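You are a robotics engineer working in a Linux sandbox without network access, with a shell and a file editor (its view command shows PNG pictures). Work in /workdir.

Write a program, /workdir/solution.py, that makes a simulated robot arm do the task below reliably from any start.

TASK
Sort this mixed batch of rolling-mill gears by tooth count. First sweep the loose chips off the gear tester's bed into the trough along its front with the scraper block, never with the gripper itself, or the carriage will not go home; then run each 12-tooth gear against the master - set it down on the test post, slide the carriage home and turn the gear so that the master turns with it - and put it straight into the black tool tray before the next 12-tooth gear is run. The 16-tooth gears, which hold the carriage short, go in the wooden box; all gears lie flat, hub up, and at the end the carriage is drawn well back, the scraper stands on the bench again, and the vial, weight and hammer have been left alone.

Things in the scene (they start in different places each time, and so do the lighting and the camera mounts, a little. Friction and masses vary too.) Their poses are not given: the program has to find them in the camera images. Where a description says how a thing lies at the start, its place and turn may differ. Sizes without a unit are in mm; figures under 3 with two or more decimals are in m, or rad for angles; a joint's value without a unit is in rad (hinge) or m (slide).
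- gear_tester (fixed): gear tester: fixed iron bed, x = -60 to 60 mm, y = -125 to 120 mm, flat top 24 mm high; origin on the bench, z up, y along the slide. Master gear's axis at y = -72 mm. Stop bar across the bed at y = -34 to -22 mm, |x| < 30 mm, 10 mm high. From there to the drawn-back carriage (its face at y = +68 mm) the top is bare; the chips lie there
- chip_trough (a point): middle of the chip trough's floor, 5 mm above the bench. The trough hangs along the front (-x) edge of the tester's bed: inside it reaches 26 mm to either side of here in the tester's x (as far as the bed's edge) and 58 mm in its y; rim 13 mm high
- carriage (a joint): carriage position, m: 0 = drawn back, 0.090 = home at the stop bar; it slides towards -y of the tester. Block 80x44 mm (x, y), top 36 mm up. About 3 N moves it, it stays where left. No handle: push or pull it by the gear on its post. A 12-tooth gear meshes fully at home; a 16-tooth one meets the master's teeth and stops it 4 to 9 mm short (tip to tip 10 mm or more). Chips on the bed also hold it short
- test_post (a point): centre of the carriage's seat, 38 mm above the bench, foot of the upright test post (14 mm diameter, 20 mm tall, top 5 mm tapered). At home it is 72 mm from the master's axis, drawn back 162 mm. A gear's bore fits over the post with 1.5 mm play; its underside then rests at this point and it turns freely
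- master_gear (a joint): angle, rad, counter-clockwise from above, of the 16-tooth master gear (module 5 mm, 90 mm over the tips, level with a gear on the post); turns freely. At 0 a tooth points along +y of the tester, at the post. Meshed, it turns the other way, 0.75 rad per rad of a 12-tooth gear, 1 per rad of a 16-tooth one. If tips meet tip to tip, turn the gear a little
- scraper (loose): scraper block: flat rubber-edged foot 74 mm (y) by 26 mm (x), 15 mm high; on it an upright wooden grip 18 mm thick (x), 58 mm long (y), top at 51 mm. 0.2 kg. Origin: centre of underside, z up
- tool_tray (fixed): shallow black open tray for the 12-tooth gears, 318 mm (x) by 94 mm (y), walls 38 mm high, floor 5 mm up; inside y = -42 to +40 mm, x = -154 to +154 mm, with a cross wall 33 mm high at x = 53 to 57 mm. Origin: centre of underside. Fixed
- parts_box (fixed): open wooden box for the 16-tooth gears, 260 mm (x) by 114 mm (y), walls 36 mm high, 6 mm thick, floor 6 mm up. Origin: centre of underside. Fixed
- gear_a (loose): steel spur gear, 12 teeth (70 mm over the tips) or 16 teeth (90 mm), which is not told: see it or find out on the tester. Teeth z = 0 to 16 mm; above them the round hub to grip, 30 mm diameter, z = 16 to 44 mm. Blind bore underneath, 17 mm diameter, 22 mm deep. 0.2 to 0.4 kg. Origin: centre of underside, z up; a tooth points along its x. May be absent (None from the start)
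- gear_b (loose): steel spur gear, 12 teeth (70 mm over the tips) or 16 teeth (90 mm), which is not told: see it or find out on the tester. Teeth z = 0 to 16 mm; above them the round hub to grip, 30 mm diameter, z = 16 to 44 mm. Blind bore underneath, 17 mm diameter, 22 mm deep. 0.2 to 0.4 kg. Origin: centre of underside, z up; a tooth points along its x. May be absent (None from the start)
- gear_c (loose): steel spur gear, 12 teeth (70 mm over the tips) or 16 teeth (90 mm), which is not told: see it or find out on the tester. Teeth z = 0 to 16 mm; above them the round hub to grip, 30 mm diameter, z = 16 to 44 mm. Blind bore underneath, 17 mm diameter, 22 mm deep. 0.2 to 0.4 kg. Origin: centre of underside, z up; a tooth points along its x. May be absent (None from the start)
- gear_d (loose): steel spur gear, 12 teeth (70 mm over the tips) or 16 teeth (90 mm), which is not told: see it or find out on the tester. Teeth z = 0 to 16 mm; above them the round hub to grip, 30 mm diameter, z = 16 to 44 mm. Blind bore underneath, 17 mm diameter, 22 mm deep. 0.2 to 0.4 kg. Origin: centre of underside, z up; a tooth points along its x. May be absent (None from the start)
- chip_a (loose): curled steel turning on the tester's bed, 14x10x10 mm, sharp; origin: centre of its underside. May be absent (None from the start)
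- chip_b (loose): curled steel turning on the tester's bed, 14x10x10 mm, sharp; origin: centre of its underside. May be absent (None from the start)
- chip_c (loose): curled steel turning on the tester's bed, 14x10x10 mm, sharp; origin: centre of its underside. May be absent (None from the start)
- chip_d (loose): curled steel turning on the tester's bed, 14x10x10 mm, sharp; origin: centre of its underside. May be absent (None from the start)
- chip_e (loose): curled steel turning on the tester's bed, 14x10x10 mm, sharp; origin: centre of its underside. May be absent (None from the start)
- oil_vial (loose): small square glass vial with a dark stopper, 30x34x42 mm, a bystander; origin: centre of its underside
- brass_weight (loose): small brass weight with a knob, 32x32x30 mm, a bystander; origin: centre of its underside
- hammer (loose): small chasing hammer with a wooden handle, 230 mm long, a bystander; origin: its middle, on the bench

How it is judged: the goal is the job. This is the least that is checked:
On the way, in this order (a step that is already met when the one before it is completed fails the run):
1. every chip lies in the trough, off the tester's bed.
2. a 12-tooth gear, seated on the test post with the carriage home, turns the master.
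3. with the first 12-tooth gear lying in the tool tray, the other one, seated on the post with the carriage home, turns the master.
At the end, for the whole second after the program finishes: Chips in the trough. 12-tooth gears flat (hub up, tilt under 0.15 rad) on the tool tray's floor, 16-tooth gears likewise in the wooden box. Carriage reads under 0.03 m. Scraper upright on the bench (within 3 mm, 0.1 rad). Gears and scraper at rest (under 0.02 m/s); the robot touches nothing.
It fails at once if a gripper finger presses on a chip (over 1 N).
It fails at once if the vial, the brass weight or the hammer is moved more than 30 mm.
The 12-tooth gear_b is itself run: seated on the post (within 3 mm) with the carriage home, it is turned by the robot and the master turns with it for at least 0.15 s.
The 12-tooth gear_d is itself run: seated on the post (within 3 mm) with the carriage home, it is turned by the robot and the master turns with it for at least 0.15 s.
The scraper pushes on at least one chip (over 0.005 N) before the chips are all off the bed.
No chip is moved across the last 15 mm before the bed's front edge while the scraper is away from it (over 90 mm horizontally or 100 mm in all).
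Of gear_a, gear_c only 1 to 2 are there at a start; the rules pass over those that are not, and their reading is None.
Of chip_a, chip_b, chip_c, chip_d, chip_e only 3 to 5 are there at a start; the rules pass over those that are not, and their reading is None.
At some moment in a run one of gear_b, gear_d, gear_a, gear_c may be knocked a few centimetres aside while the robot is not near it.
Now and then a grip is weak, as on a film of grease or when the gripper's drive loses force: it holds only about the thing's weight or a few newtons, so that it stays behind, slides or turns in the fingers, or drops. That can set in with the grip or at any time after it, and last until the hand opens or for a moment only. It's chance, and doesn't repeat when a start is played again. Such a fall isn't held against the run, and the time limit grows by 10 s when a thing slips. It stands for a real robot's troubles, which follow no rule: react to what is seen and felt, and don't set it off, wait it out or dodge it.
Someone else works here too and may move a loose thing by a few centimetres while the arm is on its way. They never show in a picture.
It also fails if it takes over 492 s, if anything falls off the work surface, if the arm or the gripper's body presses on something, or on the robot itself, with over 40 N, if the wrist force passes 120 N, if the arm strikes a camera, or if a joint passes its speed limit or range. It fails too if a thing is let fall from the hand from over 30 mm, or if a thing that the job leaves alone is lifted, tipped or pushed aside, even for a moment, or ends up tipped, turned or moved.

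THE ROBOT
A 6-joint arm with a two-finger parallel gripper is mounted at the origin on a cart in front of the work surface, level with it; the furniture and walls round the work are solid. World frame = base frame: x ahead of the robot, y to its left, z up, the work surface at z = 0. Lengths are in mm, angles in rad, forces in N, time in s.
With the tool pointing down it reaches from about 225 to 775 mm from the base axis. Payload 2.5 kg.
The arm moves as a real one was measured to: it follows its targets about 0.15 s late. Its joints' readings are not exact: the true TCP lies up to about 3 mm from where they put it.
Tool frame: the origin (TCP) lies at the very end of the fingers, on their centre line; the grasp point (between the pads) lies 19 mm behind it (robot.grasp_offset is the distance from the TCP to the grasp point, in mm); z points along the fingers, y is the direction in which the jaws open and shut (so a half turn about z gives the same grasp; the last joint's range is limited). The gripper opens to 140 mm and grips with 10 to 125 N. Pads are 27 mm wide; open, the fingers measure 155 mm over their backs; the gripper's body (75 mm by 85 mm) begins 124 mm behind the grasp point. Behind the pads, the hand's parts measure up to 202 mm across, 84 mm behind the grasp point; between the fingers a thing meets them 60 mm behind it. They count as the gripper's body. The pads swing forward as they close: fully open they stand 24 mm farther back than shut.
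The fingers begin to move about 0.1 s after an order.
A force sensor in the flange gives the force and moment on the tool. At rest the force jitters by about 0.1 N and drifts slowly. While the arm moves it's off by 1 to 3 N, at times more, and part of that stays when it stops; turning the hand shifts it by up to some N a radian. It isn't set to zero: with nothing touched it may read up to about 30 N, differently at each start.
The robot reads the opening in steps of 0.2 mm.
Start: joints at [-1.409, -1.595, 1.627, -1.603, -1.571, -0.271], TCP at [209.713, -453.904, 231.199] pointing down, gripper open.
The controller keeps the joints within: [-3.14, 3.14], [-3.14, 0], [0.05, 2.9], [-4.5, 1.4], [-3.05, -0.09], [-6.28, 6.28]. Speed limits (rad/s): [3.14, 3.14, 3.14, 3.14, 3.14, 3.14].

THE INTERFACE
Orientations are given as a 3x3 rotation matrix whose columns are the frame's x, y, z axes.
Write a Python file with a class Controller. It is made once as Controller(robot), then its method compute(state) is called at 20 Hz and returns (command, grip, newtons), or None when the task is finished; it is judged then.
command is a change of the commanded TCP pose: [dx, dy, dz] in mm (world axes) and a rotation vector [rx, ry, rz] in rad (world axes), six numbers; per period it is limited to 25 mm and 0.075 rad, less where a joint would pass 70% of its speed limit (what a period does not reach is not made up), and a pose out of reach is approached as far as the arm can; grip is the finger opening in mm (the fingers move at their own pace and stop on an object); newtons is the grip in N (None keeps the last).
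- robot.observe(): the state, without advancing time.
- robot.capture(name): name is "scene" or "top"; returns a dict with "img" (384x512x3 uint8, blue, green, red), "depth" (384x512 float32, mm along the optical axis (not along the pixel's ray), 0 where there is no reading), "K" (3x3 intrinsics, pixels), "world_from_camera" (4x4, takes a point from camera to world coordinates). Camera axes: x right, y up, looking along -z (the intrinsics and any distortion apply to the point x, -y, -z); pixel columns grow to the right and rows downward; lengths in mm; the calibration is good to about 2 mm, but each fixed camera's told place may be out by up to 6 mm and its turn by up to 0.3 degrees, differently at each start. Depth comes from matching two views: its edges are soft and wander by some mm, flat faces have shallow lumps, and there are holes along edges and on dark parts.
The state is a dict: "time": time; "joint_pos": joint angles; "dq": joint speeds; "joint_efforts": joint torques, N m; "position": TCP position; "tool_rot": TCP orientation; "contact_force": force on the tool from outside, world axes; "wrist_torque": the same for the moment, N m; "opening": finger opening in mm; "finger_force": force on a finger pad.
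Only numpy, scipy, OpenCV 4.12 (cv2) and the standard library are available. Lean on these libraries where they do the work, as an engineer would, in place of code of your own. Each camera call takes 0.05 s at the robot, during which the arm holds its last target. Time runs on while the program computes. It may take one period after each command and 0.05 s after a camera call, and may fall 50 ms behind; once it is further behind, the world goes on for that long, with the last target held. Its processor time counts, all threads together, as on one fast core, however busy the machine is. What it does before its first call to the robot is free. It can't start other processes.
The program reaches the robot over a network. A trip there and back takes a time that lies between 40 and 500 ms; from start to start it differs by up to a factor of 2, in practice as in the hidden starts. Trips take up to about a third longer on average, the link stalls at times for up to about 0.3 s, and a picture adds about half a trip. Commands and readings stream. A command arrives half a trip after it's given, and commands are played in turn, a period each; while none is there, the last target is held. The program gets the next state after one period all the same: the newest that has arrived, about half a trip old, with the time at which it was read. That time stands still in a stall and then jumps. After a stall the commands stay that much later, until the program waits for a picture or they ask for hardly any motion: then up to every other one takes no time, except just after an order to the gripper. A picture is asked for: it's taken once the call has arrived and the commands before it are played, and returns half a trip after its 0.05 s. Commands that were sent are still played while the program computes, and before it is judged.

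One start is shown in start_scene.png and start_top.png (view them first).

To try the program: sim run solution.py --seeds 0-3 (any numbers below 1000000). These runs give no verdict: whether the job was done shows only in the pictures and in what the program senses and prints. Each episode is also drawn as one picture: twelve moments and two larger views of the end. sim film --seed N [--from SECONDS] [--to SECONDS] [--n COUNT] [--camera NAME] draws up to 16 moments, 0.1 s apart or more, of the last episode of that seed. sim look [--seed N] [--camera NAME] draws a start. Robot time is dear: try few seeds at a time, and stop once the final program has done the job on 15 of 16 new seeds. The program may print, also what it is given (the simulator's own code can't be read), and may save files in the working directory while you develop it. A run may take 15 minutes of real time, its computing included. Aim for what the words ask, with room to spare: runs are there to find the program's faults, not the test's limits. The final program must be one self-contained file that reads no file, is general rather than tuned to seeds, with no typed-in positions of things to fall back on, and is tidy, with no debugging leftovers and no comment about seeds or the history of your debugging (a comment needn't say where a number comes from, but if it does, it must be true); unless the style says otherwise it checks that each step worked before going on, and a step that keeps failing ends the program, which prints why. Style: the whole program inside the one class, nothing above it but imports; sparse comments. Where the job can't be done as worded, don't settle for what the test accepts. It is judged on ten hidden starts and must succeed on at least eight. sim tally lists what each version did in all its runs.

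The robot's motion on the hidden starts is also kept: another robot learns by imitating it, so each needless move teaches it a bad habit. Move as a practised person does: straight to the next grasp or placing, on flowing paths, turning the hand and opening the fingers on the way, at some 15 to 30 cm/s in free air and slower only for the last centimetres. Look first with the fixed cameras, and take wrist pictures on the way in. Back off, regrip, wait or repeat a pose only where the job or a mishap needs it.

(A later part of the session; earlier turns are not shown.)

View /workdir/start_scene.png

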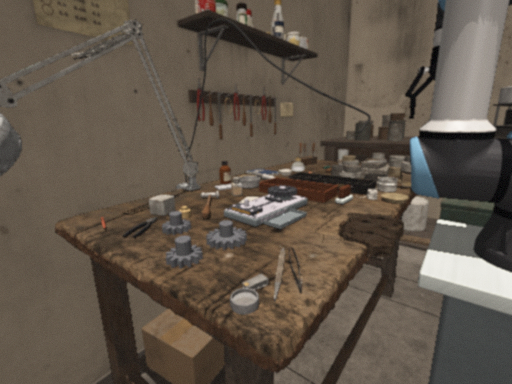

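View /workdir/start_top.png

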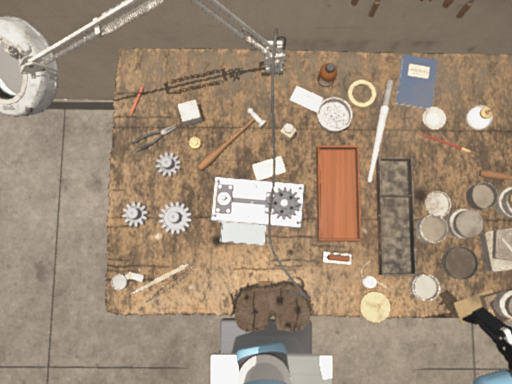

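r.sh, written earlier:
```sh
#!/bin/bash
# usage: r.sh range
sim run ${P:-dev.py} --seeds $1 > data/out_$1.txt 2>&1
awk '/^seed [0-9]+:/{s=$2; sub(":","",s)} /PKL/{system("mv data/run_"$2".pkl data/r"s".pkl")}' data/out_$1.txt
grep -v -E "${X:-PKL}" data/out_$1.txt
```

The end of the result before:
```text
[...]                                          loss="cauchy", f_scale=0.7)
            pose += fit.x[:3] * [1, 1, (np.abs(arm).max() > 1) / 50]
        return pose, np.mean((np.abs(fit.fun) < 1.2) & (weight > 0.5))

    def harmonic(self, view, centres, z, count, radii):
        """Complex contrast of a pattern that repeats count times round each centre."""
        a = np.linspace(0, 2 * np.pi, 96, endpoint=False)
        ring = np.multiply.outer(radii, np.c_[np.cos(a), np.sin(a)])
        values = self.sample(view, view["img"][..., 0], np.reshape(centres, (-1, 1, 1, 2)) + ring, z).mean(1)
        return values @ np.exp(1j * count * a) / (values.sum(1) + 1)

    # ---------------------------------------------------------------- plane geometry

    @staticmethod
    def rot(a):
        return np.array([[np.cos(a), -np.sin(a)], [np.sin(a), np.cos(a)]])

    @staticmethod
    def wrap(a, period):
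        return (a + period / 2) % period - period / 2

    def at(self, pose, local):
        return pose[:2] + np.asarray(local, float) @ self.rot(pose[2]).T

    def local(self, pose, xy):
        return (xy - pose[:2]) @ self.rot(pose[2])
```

```bash
cd /workdir && sed -n 298,470p solution.py; cat r.sh pk.py pl.py dev.py
```

View /workdir/pics/film_43_105.png

View /workdir/pics/film_43_106.png

```text
            raise RuntimeError("the grasp missed")
        self.held = dict(width=width, opening=self.state["opening"], offset=offset * [0, 1], rest=(self.pos.copy(), self.yaw))
        return view

    def weak(self):
        return self.held is not None and self.state["finger_force"] < 0.6 * self.NEWTONS

    def slid(self):
        """The fingers close a little further when the thing has slid towards their tips."""
        return self.held is not None and self.state["opening"] < self.held["opening"] - 0.1

    def regrip(self, z):
        """Lets go of a thing that rests on something and grips it afresh at height z."""
        print(f"{self.state['time']:.1f} s: gripping afresh")
        self.grip = self.held["width"] + 12
        yield from self.pause(5)
        yield from self.line([*self.pos[:2], z], 60)
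        self.grip = 0.0
        yield from self.until(lambda: self.state["opening"] > self.held["width"] + 3)
        yield from self.until(lambda: not self.weak())
        yield from self.pause(2)
        self.held["opening"] = self.state["opening"]

    def touch_down(self, z, newtons=7):
        """If the TCP is still above z, feels its way down until the held thing rests."""
        if self.pos[2] > z + 0.1:
            pressed = self.pushed(newtons, [0, 0, 1])
            yield from self.creep([0, 0, -11], self.pos[2] - z, pressed)
            if pressed():
                yield from self.line([*self.pos[:2], self.state["position"][2]], 40)

    def release(self, opening, wait=2):
        yield from self.pause(wait)
        self.held, self.grip = None, opening
        yield from self.pause(5 - wait)

    def stand_back(self):
        yield from self.travel([300, self.pos[1], 170], rise=self.CRUISE - 20)
        yield from self.pause(2)

    # ---------------------------------------------------------------- motion

    def turn_to(self, yaw):
        """The nearer of the two equal hand angles, unless it winds the last joint up too far."""
        yaw = self.yaw + self.wrap(yaw - self.yaw, np.pi)
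        return yaw if abs(yaw - self.mid_yaw) < 3.8 else yaw - np.copysign(np.pi, yaw - self.mid_yaw)

    def hand_for(self, xy, yaw):
        """Where the TCP goes for the held thing to be at a place seen from above."""
        return self.to_arm(xy) - self.rot(yaw) @ self.held["offset"]

    def pushed(self, newtons, direction=None):
        """A test for a force that has arisen since now."""
        rest = np.median(self.history[-6:], axis=0)[:3]
        size = np.linalg.norm if direction is None else lambda f: f @ direction
        return lambda: size(np.mean(self.history[-2:], axis=0)[:3] - rest) > newtons

    def step(self, pos, yaw):
        self.velocity, turn = pos - self.pos, yaw - self.yaw
        self.pos, self.yaw = np.array(pos, float), yaw
        return np.r_[self.velocity, 0, 0, turn]

    def pause(self, periods):
        for _ in range(periods):
            yield self.step(self.pos, self.yaw)

    def until(self, test):
        for _ in range(24):
            if test():
                break
            yield from self.pause(1)

    def settle(self):
        """Waits until the readings have caught up with the commands."""
        yield from self.pause(10)
        yield from self.until(lambda: np.linalg.norm(self.state["position"] - self.pos) < 1)
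        yield from self.pause(2)

    def creep(self, velocity, distance, stop, wait=True):
        """Feels its way until stop() holds, never running far ahead of the readings."""
        stride = np.multiply(velocity, self.DT)
        length = np.linalg.norm(stride)
        for _ in range(200):
            if distance <= 0 or stop():
                break
            ahead = (self.pos - self.state["position"]) @ stride / length
            go = ahead < 8 or np.linalg.norm(self.state["dq"]) > 0.08
            distance -= go * length
            yield self.step(self.pos + go * stride, self.yaw)
        if wait:
            yield from self.until(stop)

    def follow(self, points, limits, yaws, stop):
        """Runs along a dense path within speed and acceleration limits; True if stop() cut it short."""
        gaps = np.linalg.norm(np.diff(points, axis=0), axis=1) + 1e-3
        heading = np.diff(points, axis=0) / gaps[:, None]
        bend = np.linalg.norm(np.diff(heading, axis=0), axis=1) / (gaps[1:] + gaps[:-1]) * 2
        spin = np.abs(np.diff(yaws)) / gaps
        v = np.minimum(limits, np.r_[0, np.sqrt(1.5 * self.ACCEL / (bend + 1e-9)), 0])
        v[1:] = np.minimum(v[1:], self.SPIN / (spin + 1e-9))
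        for i in range(len(gaps)):
            v[i + 1] = min(v[i + 1], np.sqrt(v[i] ** 2 + 2 * self.ACCEL * gaps[i]))
        for i in reversed(range(len(gaps))):
            v[i] = min(v[i], np.sqrt(v[i + 1] ** 2 + 2 * self.ACCEL * gaps[i]))
        times = np.r_[0, np.cumsum(2 * gaps / (v[1:] + v[:-1]))]
        for t in np.linspace(0, times[-1], int(times[-1] / self.DT) + 2)[1:]:
            if stop and stop():
                return True
            yield self.step(np.array([np.interp(t, times, c) for c in points.T]), np.interp(t, times, yaws))
        return False

    def line(self, goal, speed, yaw=None, stop=None):
        turn = 0 if yaw is None else yaw - self.yaw
        if np.linalg.norm(goal - self.pos) < 0.05 and not turn:
            return False
        u = np.linspace(0, 1, 80)
        return (yield from self.follow(self.pos + np.outer(u, goal - self.pos), np.full(80, float(speed)),
                                       self.yaw + turn * u * u * (3 - 2 * u), stop))

    def travel(self, goal, yaw=None, rise=0, drop=0, gentle=None, opening=None, renew=True):
        """One arch: straight up to height rise, over, straight down from height drop, the last gentle mm slowly.

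        A grip that proves weak on leaving is renewed. With a thing that has slid, a gentle arrival stops above the goal.
        """
        goal = np.array(goal, float)
        a, b = np.r_[self.pos[:2], max(self.pos[2], rise)], np.r_[goal[:2], max(goal[2], drop)]
        over_a, over_b = (np.r_[p[:2], max(p[2], self.CRUISE)] for p in (a, b))
        share = min(0.5, 80 / (np.linalg.norm(over_b - over_a) + 1e-6))
        leave, reach = over_a + share * (over_b - over_a), over_b - share * (over_b - over_a)
        u = np.linspace(0, 1, 41)[1:, None]
        curve = lambda p, q, r: (1 - u) ** 2 * p + 2 * u * (1 - u) * q + u ** 2 * r
        straight = lambda p, q: p + u * (q - p)
        points = np.vstack([self.pos, straight(self.pos, a), curve(a, over_a, leave), straight(leave, reach),
                            curve(reach, over_b, b), straight(b, goal)])
        points = points[np.r_[True, np.linalg.norm(np.diff(points, axis=0), axis=1) > 1e-3]]
        if len(points) < 3:
            return
        length = np.r_[0, np.cumsum(np.linalg.norm(np.diff(points, axis=0), axis=1))]
        first, last = a[2] - self.pos[2], length[-1] - (b[2] - goal[2])
        w = np.clip((length - first) / (last - first + 1e-6), 0, 1)
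        turn = 0 if yaw is None else yaw - self.yaw
        limits = np.full(len(w), self.SPEED)
        if gentle is not None:
            limits = np.clip(28 + 6 * (length[-1] - length - gentle), 28, self.SPEED)
        yaws = self.yaw + turn * w * w * (3 - 2 * w)
        struck = self.pushed(28, [0, 0, 1])
        leaving = lambda: renew and np.linalg.norm(self.pos - points[0]) < 16
        arriving = lambda: gentle is not None and np.linalg.norm(self.pos - goal) < 27

        def watch():
            if opening and self.pos[2] >= 60:
                self.grip = opening
            if leaving():
                return self.weak()
            return arriving() and (self.slid() or struck())

        for _ in range(self.TRIES):
            if not (yield from self.follow(points, limits, yaws, watch)):
                return
            if leaving():
                yield from self.line(points[0], 100, yaws[0])
                yield from self.regrip(points[0][2])
            elif struck():
                yield from self.line(self.pos + [0, 0, 25], 150)
                raise RuntimeError("it came down on something")
            else:
                yield from self.line([*goal[:2], self.pos[2]], 100, yaws[-1])
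                yield from self.settle()
                return
        raise RuntimeError("the grip stays weak")

    # ---------------------------------------------------------------- finding things

#!/bin/bash
# usage: r.sh range
sim run ${P:-dev.py} --seeds $1 > data/out_$1.txt 2>&1
awk '/^seed [0-9]+:/{s=$2; sub(":","",s)} /PKL/{system("mv data/run_"$2".pkl data/r"s".pkl")}' data/out_$1.txt
grep -v -E "${X:-PKL}" data/out_$1.txt
import sys,pickle,numpy as np
from scipy import ndimage as ni
np.set_printoptions(precision=1,suppress=True,linewidth=220)
for s in sys.argv[1:]:
    log,pics,T=pickle.load(open(f'data/r{s}.pkl','rb'))
    F=np.array([l[0]['contact_force'] for l in log]); D=F-ni.median_filter(F,(81,1)); n=np.linalg.norm(D,axis=1)
    print(s,[(int(i),round(log[i][0]['time'],1),D[i].round().tolist(),log[i][0]['position'].round().tolist()) for i in np.nonzero((n>8)&(n==ni.maximum_filter(n,21)))[0]])
import sys,pickle,numpy as np
np.set_printoptions(precision=2,suppress=True,linewidth=220)
log,pics,T=pickle.load(open(f'data/r{sys.argv[1]}.pkl','rb'))
a,b=int(sys.argv[2]),int(sys.argv[3]); k=int(sys.argv[4]) if len(sys.argv)>4 else 2
f0=np.mean([l[0]['contact_force'] for l in log[a:a+4]],0);m0=np.mean([l[0]['wrist_torque'] for l in log[a:a+4]],0)
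for i in range(a,min(b,len(log)),k):
    st,p,y,g=log[i]; print(i,'%.2f'%st['time'],p.round(1),st['position'].round(1),'y%.2f'%y,g,'o%.1f f%.1f'%(st['opening'],st['finger_force']),(st['contact_force']-f0).round(1),(st['wrist_torque']-m0))
import numpy as np, pickle, os, time
_ns={}
exec(compile(open('/workdir/noted.py').read(),'solution.py','exec'),_ns)
np.set_printoptions(precision=2,suppress=True,linewidth=200)
class Controller(_ns['Controller']):
    def __init__(s,robot):
        s.log=[];s.pics=[];s.notes=[]
        super().__init__(robot)
    def note(s,*a):
        print('%.1f[%d]'%(s.state['time'],len(s.log)),*[round(float(x),2) if isinstance(x,(float,np.floating)) else x for x in a])
    def look(s,name):
        v=super().look(name); s.pics.append((name,len(s.log),{k:v[k] for k in ('img','depth','K','world_from_camera')},s.state)); del s.pics[2:-38]; return v
    def compute(s,st):
        try: r=super().compute(st)
        except Exception:
            import traceback; print(traceback.format_exc()); r=None
        s.log.append((st,s.pos.copy(),s.yaw,s.grip))
        if r is None: pickle.dump((s.log,s.pics,getattr(s,'tester',None)),open('/workdir/data/run_%d.pkl'%os.getpid(),'wb')); print('PKL',os.getpid())
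        return r
```

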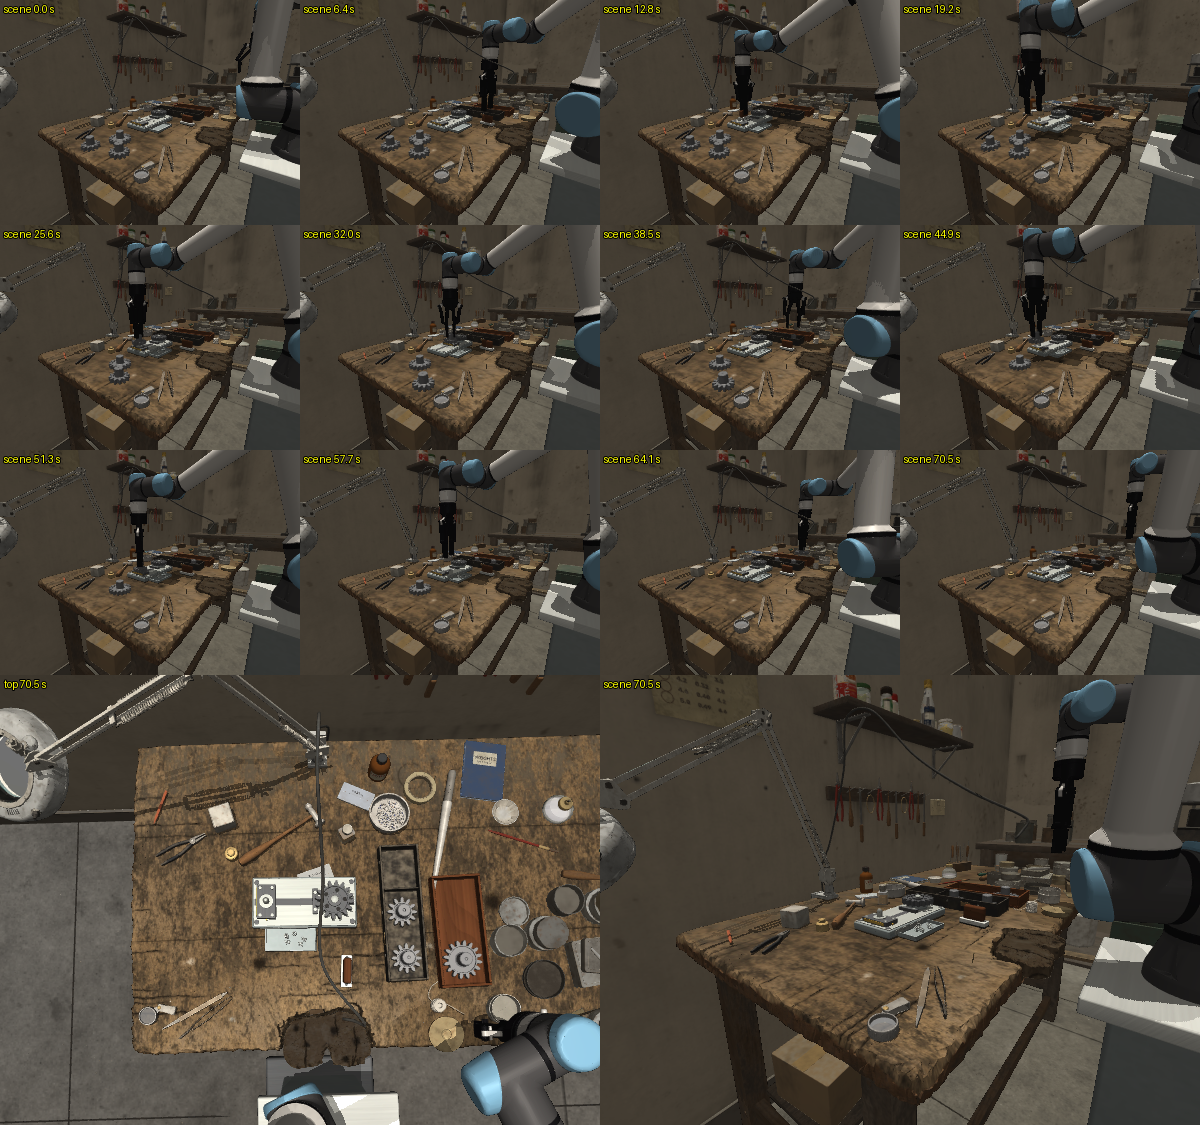

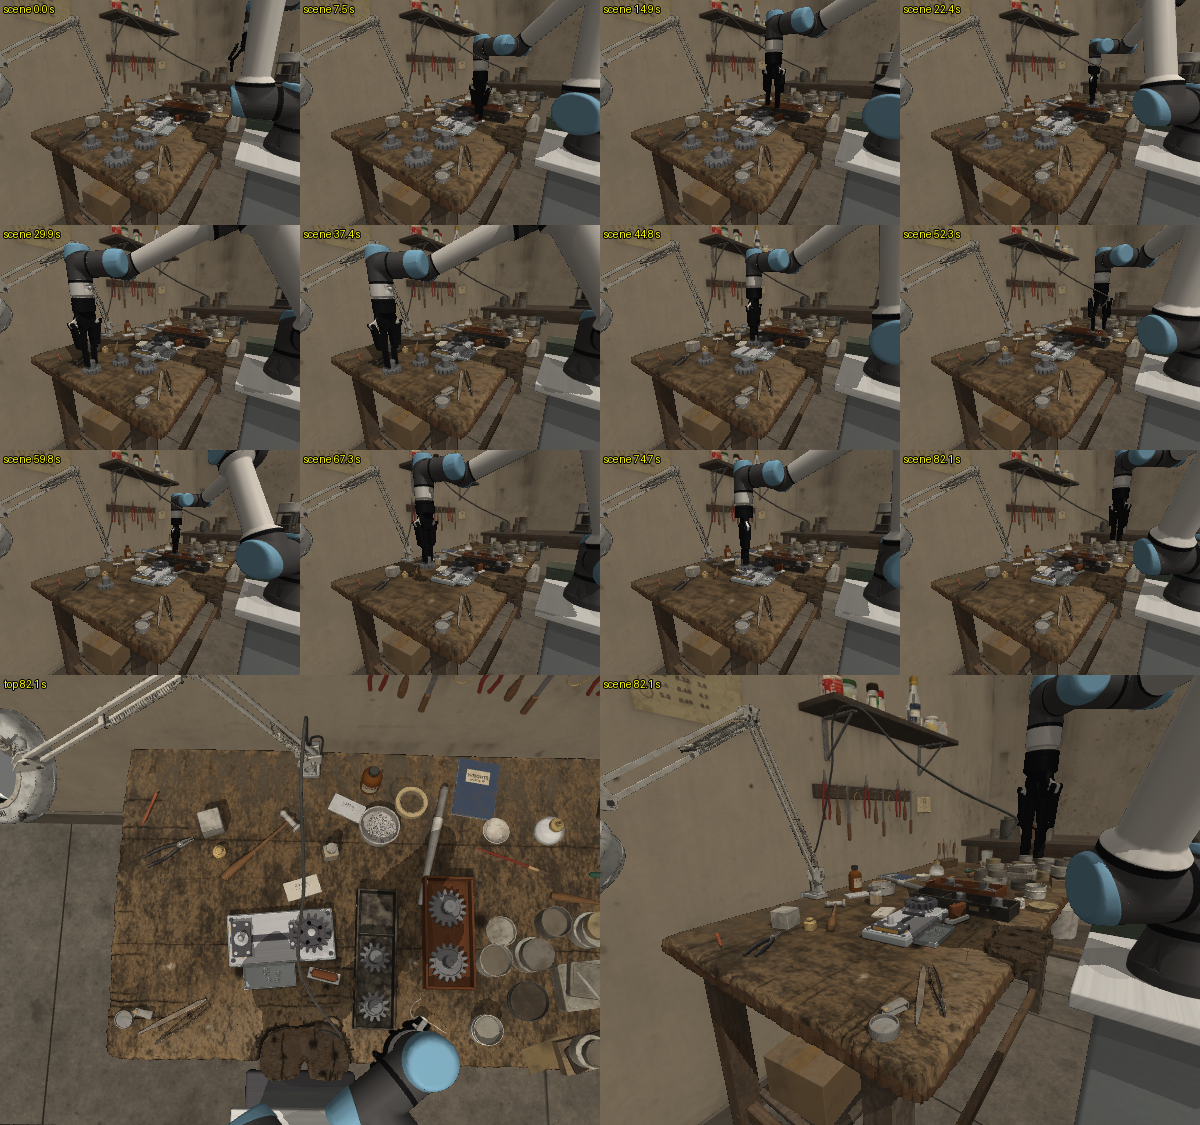

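```bash
cd /workdir && sim film --seed 105 --from 23.5 --to 28 --n 16 --camera scene; sim run solution.py --seeds 108-111 2>&1 | tail -40
```

```text
picture: /workdir/pics/part_2_105.png
seed 108: ran (76.63 s, 1.47 s of it while the program computed)
  peaks (forces smoothed over 0.04 s; joint_speed as a share of its limit): {'wrist_N': 14.12, 'joint_speed': 0.37}; upsets: ['gear_b was moved 27 mm at 8.2 s', 'gear_d knocked at 52.2 s']
  printed:
    46.0 s: it slipped from the fingers
    Done: bed swept, 12-tooth gears run, all gears sorted.
seed 109: ran (62.68 s, 0.87 s of it while the program computed)
  peaks (forces smoothed over 0.04 s; joint_speed as a share of its limit): {'wrist_N': 15.05, 'joint_speed': 0.37}
  printed:
    6.5 s: gripping afresh
    Done: bed swept, 12-tooth gears run, all gears sorted.
seed 110: ran (75.68 s, 1.17 s of it while the program computed)
  peaks (forces smoothed over 0.04 s; joint_speed as a share of its limit): {'wrist_N': 17.65, 'joint_speed': 0.39}; upsets: ['gear_d knocked at 51.9 s']
  printed:
    8.0 s: gripping afresh
    50.3 s: it slipped from the fingers
    Done: bed swept, 12-tooth gears run, all gears sorted.
seed 111: ran (76.58 s, 0.84 s of it while the program computed)
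  peaks (forces smoothed over 0.04 s; joint_speed as a share of its limit): {'wrist_N': 19.56, 'joint_speed': 0.37}; upsets: ['gear_b knocked at 12.4 s']
  printed:
    Done: bed swept, 12-tooth gears run, all gears sorted.
seed 108 drawn, picture: /workdir/pics/film_47_108.png
seed 109 drawn, picture: /workdir/pics/film_47_109.png
seed 110 drawn, picture: /workdir/pics/film_47_110.png
seed 111 drawn, picture: /workdir/pics/film_47_111.png
4 run
```

View /workdir/pics/part_2_105.png

```bash
cd /workdir && sim run solution.py --seeds 112-115 2>&1 | tail -40
```

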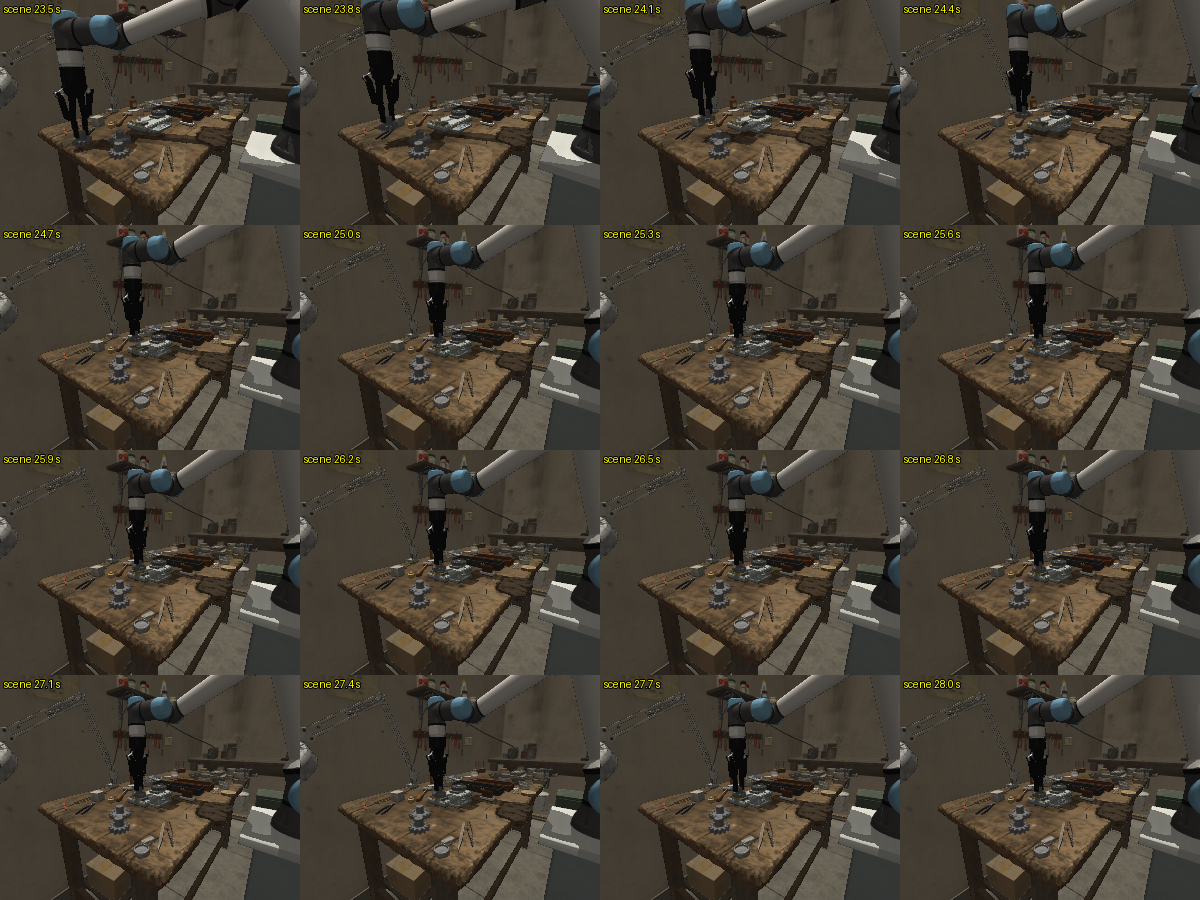

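```text
seed 112: ran (75.5 s, 1.18 s of it while the program computed)
  peaks (forces smoothed over 0.04 s; joint_speed as a share of its limit): {'wrist_N': 16.71, 'joint_speed': 0.47}; upsets: ['gear_b knocked at 52.0 s']
  printed:
    Done: bed swept, 12-tooth gears run, all gears sorted.
seed 113: ran (64.54 s, 0.95 s of it while the program computed)
  peaks (forces smoothed over 0.04 s; joint_speed as a share of its limit): {'wrist_N': 64.97, 'joint_speed': 0.49}
  printed:
    46.7 s: gripping afresh
    Done: bed swept, 12-tooth gears run, all gears sorted.
seed 114: ran (68.64 s, 1.13 s of it while the program computed)
  peaks (forces smoothed over 0.04 s; joint_speed as a share of its limit): {'wrist_N': 19.92, 'joint_speed': 0.52}; upsets: ['gear_b knocked at 8.6 s']
  printed:
    45.1 s: it slipped from the fingers
    Done: bed swept, 12-tooth gears run, all gears sorted.
seed 115: ran (65.47 s, 1.11 s of it while the program computed)
  peaks (forces smoothed over 0.04 s; joint_speed as a share of its limit): {'wrist_N': 20.01, 'joint_speed': 0.37}; upsets: ['gear_b knocked at 33.0 s']
  printed:
    Done: bed swept, 12-tooth gears run, all gears sorted.
seed 112 drawn, picture: /workdir/pics/film_51_112.png
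seed 113 drawn, picture: /workdir/pics/film_51_113.png
seed 114 drawn, picture: /workdir/pics/film_51_114.png
seed 115 drawn, picture: /workdir/pics/film_51_115.png
4 run
```

```bash
cd /workdir && python3 - <<'E'
import cv2,glob,numpy as np
T=[]
for s in range(100,116):
    f=sorted(glob.glob(f'pics/film_*_{s}.png'))[-1]
    im=cv2.imread(f)[675+110:675+400,150:540]
    im=cv2.resize(im,None,fx=2,fy=2,interpolation=cv2.INTER_CUBIC)
    cv2.putText(im,str(s),(5,25),0,0.9,(0,255,255),2); T.append(im)
for k in range(4):
    t=T[4*k:4*k+4]
    cv2.imwrite(f'pics/end{k}.png',np.vstack([np.hstack(t[:2]),np.hstack(t[2:])]))
E
sim tally | tail -30; grep -nE '#|"""' solution.py | wc -l; grep -niE 'seed|debug|note\(|open\(' solution.py
```

View /workdir/pics/end0.png

View /workdir/pics/end1.png

View /workdir/pics/end2.png

View /workdir/pics/end3.png

```text
version 1, cap.py: 2 runs, on seeds 0-1; peak wrist force 0 N, highest fall 0 mm, largest shift of a thing to be left alone 0 mm
version 2, cap.py: 12 runs, on seeds 0-11; peak wrist force 0 N, highest fall 0 mm, largest shift of a thing to be left alone 0 mm
version 3, ex1.py: 1 runs, on seeds 0; peak wrist force 1 N, highest fall 0 mm, largest shift of a thing to be left alone 0 mm
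version 4, dev.py: 1 runs, on seeds 0; peak wrist force 7 N, highest fall 4 mm, largest shift of a thing to be left alone 0 mm
version 5, dev.py: 10 runs, on seeds 1-10; peak wrist force 72 N, highest fall 690 mm, largest shift of a thing to be left alone 0 mm
version 6, probe.py: 1 runs, on seeds 1; peak wrist force 49 N, highest fall 0 mm, largest shift of a thing to be left alone 0 mm
version 7, drop.py: 3 runs, on seeds 11-13; peak wrist force 95 N, highest fall 47 mm, largest shift of a thing to be left alone 0 mm
version 8, inj.py: 1 runs, on seeds 4; peak wrist force 20 N, highest fall 4 mm, largest shift of a thing to be left alone 0 mm
version 9, inj2.py: 1 runs, on seeds 3; peak wrist force 57 N, highest fall 4 mm, largest shift of a thing to be left alone 0 mm
version 10, inj.py: 1 runs, on seeds 6; peak wrist force 32 N, highest fall 5 mm, largest shift of a thing to be left alone 0 mm
version 11, inj3.py: 2 runs, on seeds 14-15; peak wrist force 65 N, highest fall 4 mm, largest shift of a thing to be left alone 0 mm
version 12, solution.py as it stands: 16 runs, on seeds 100-115; peak wrist force 68 N, highest fall 5 mm, largest shift of a thing to be left alone 0 mm
60
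```

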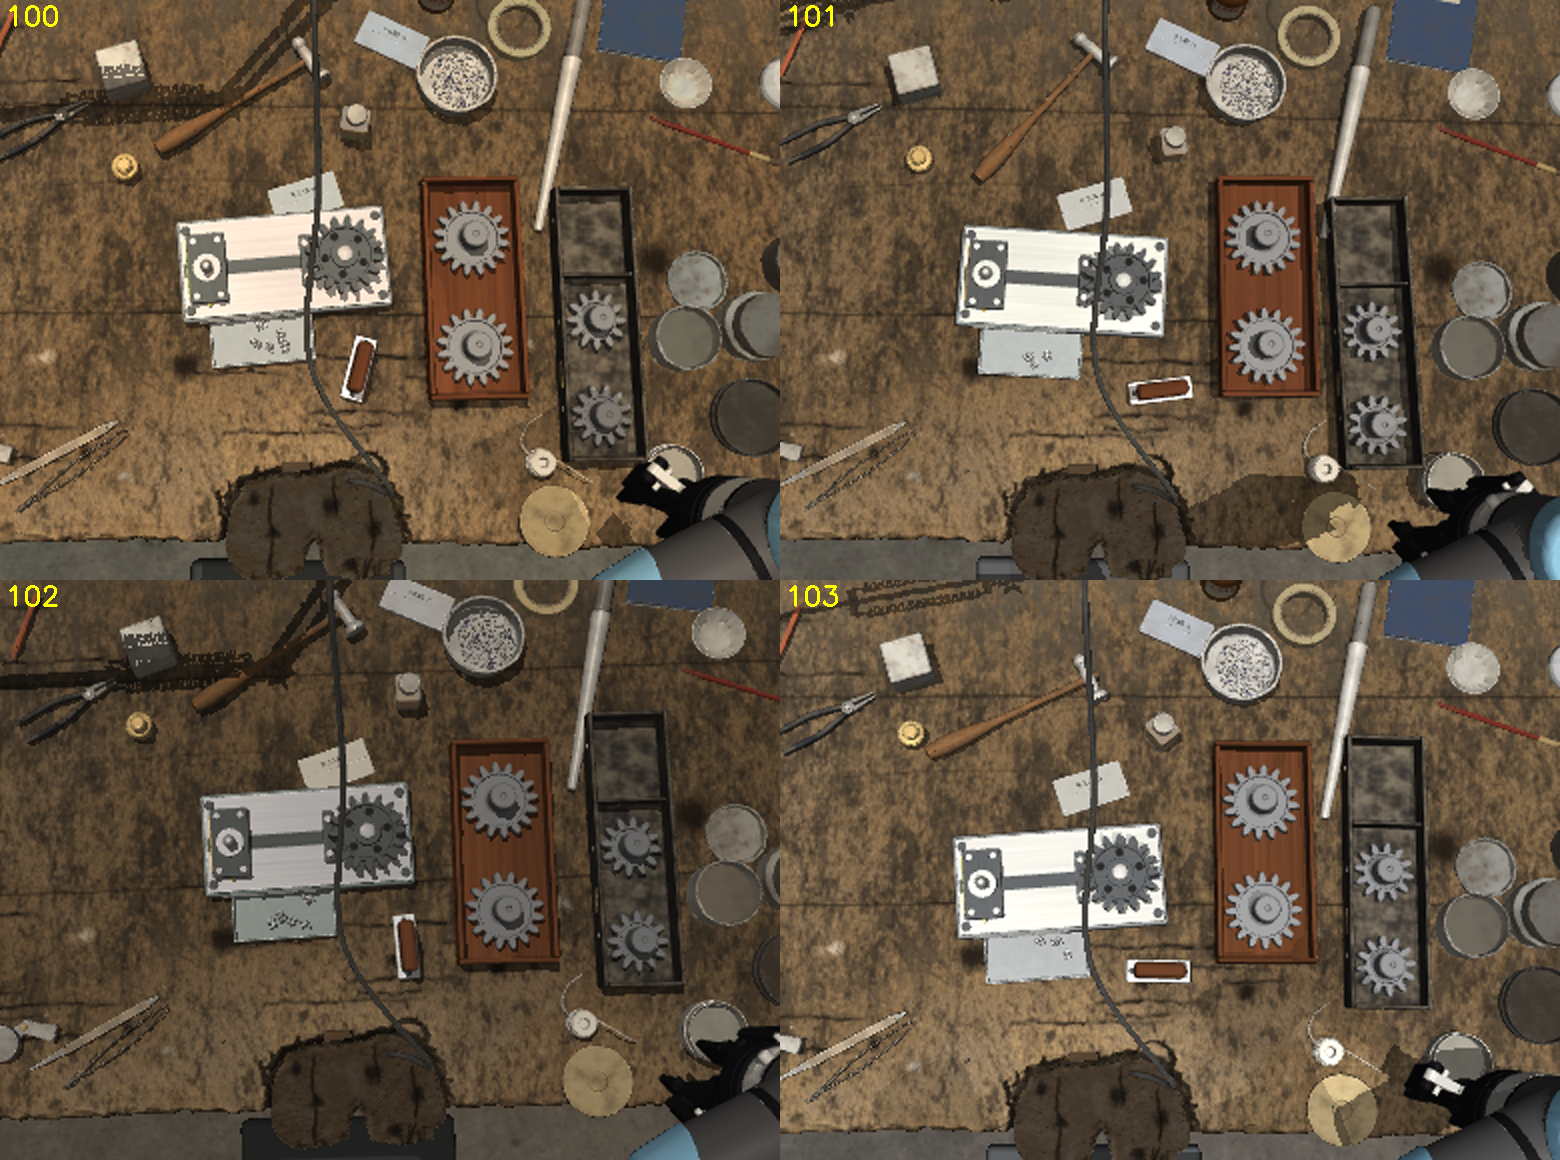

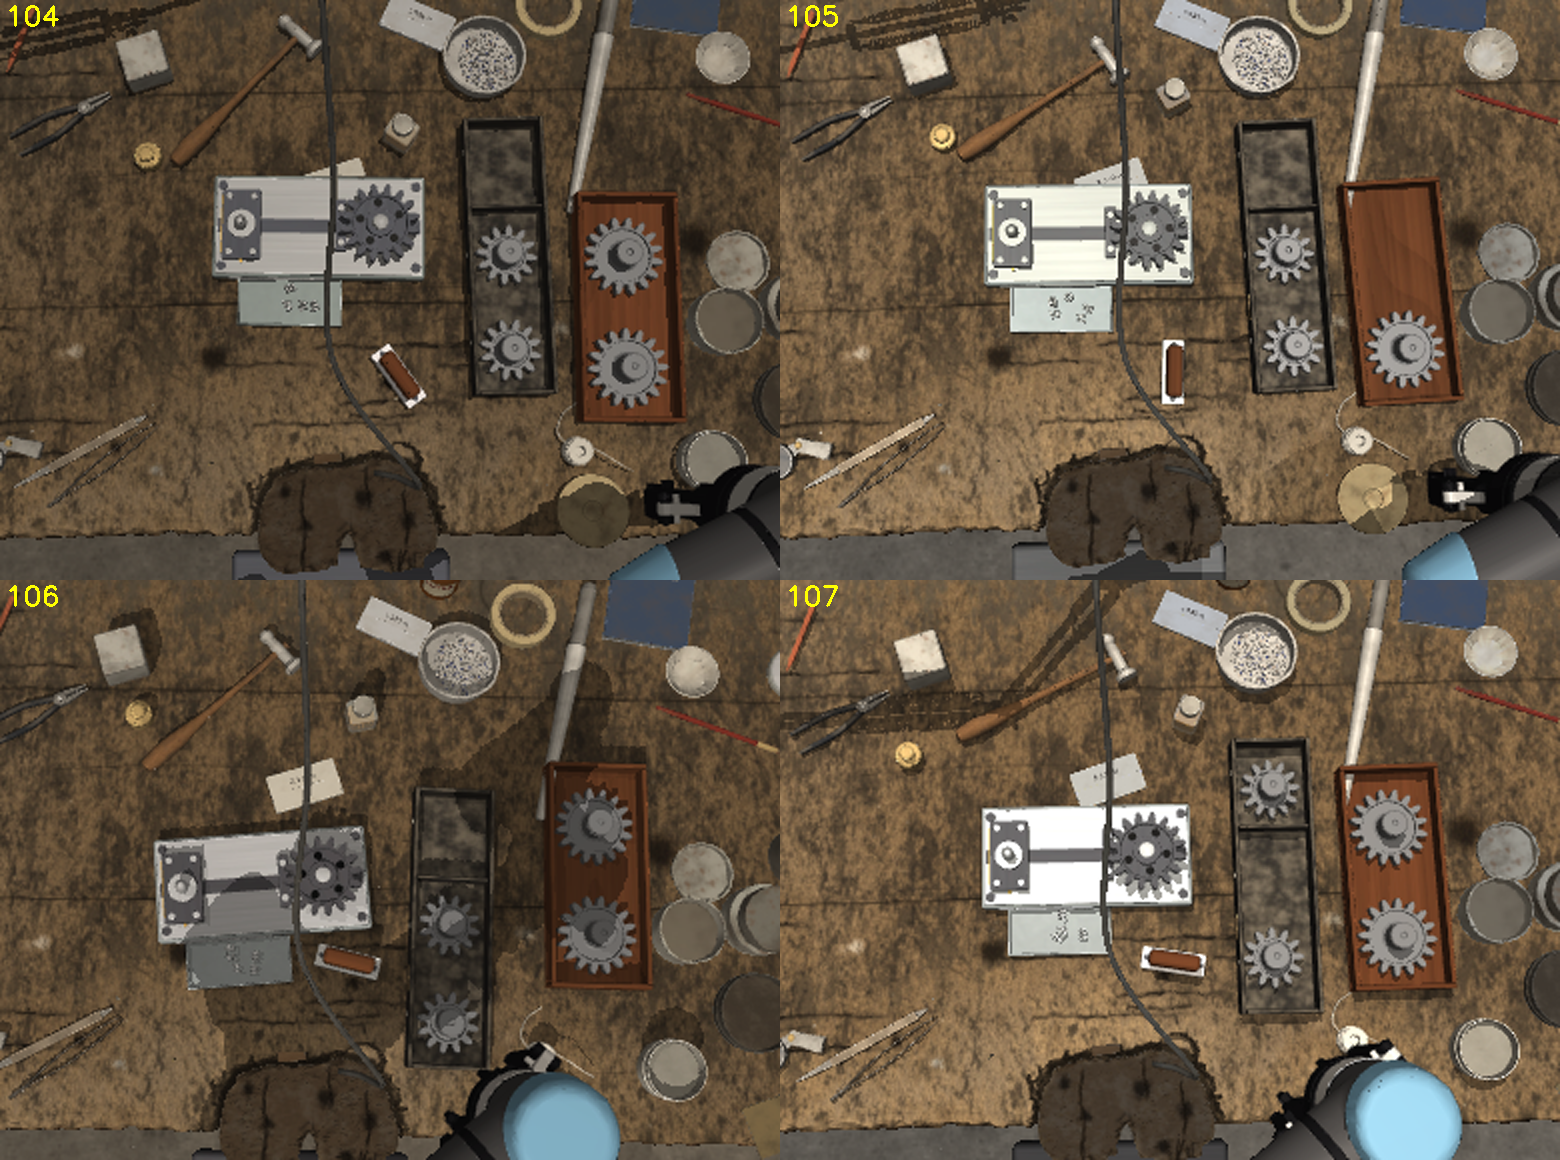

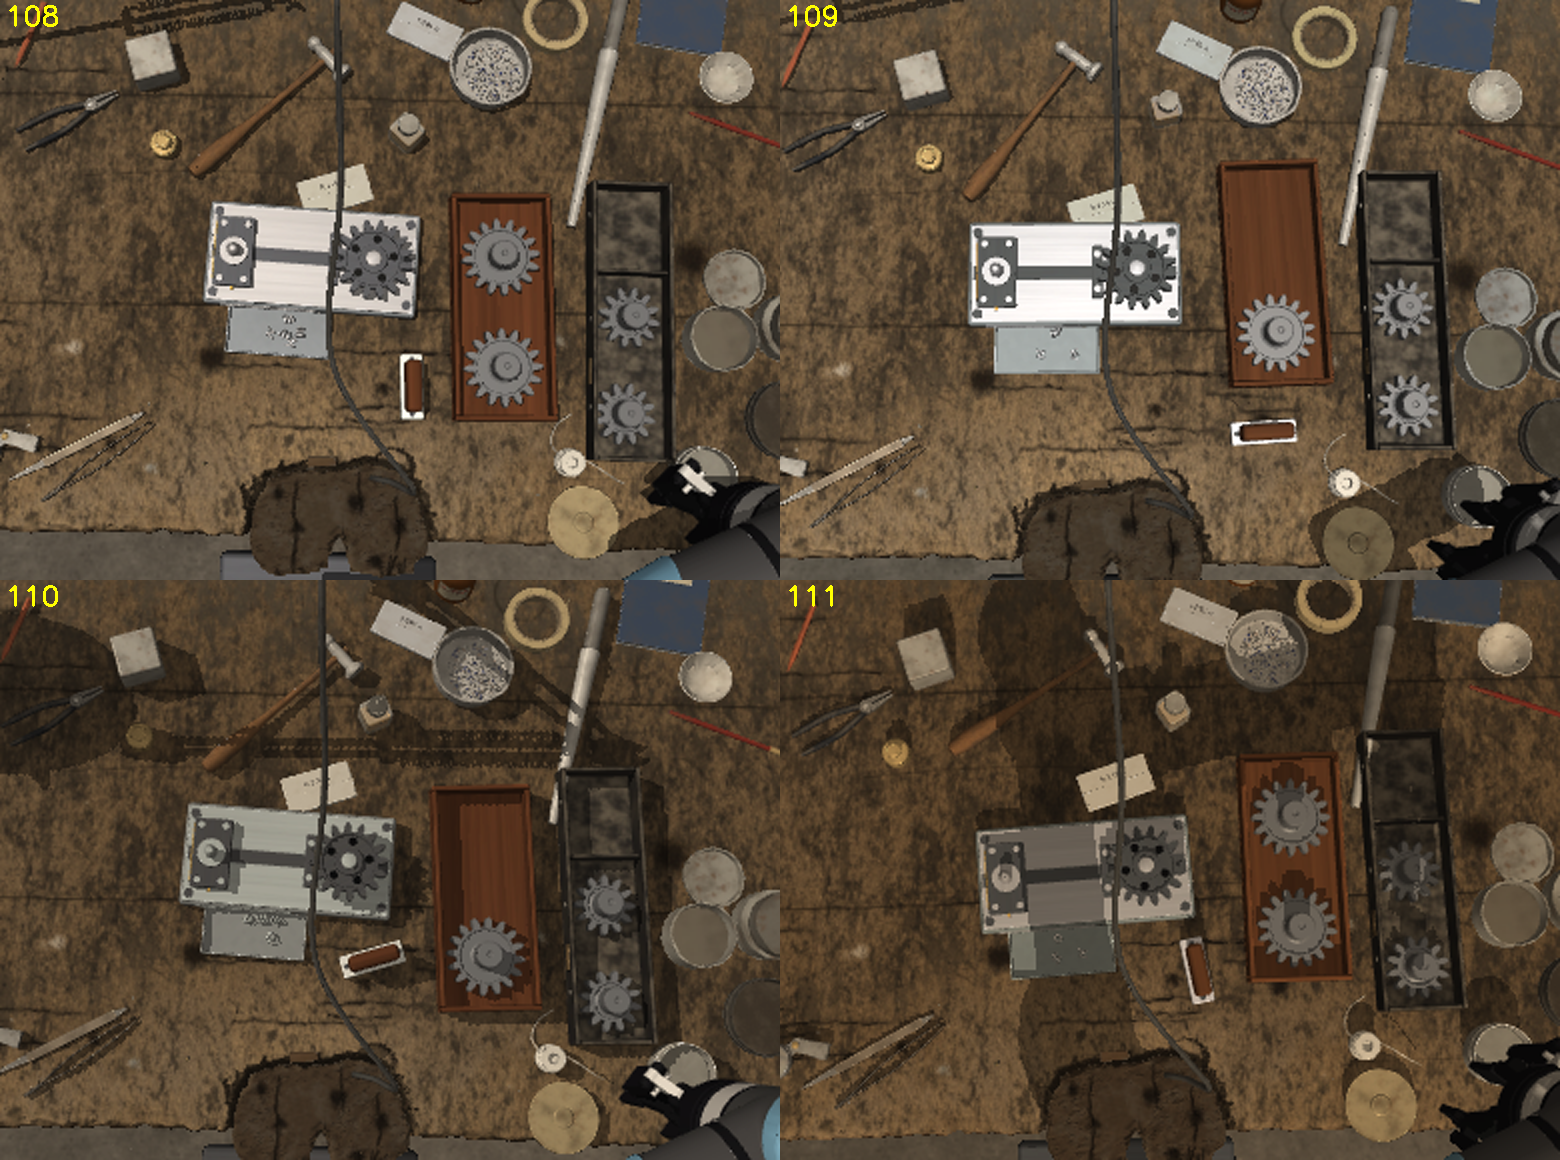

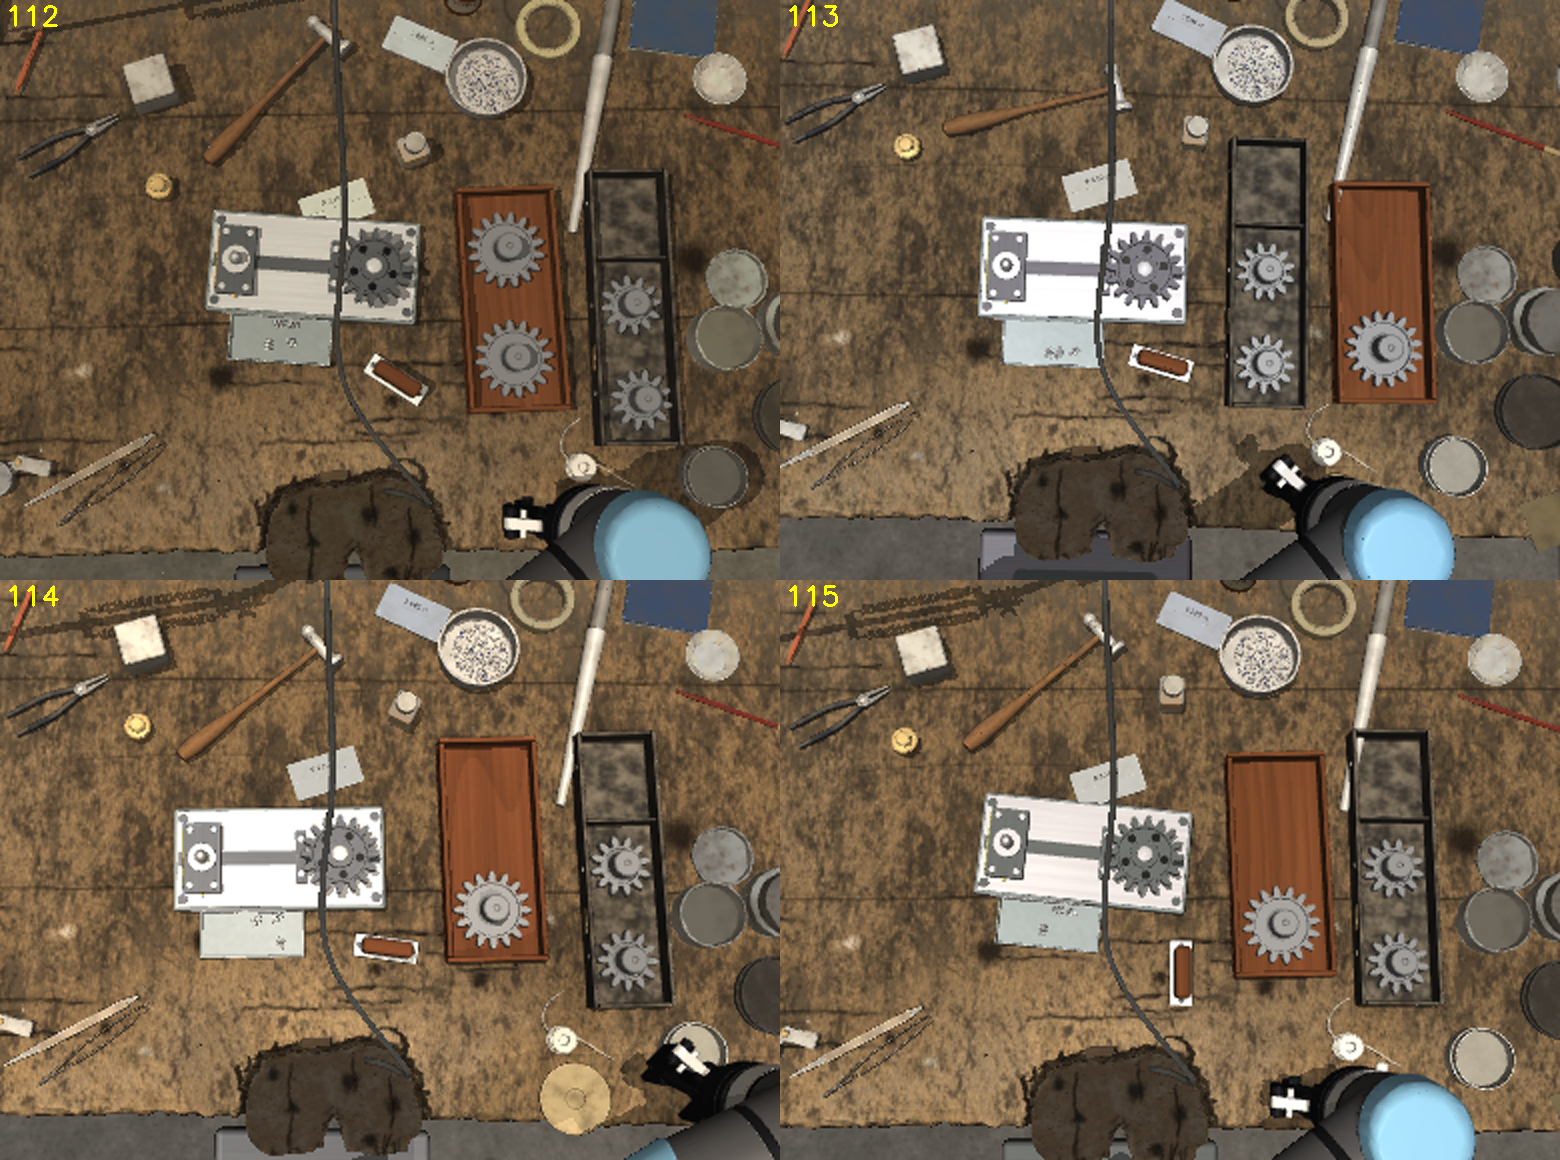

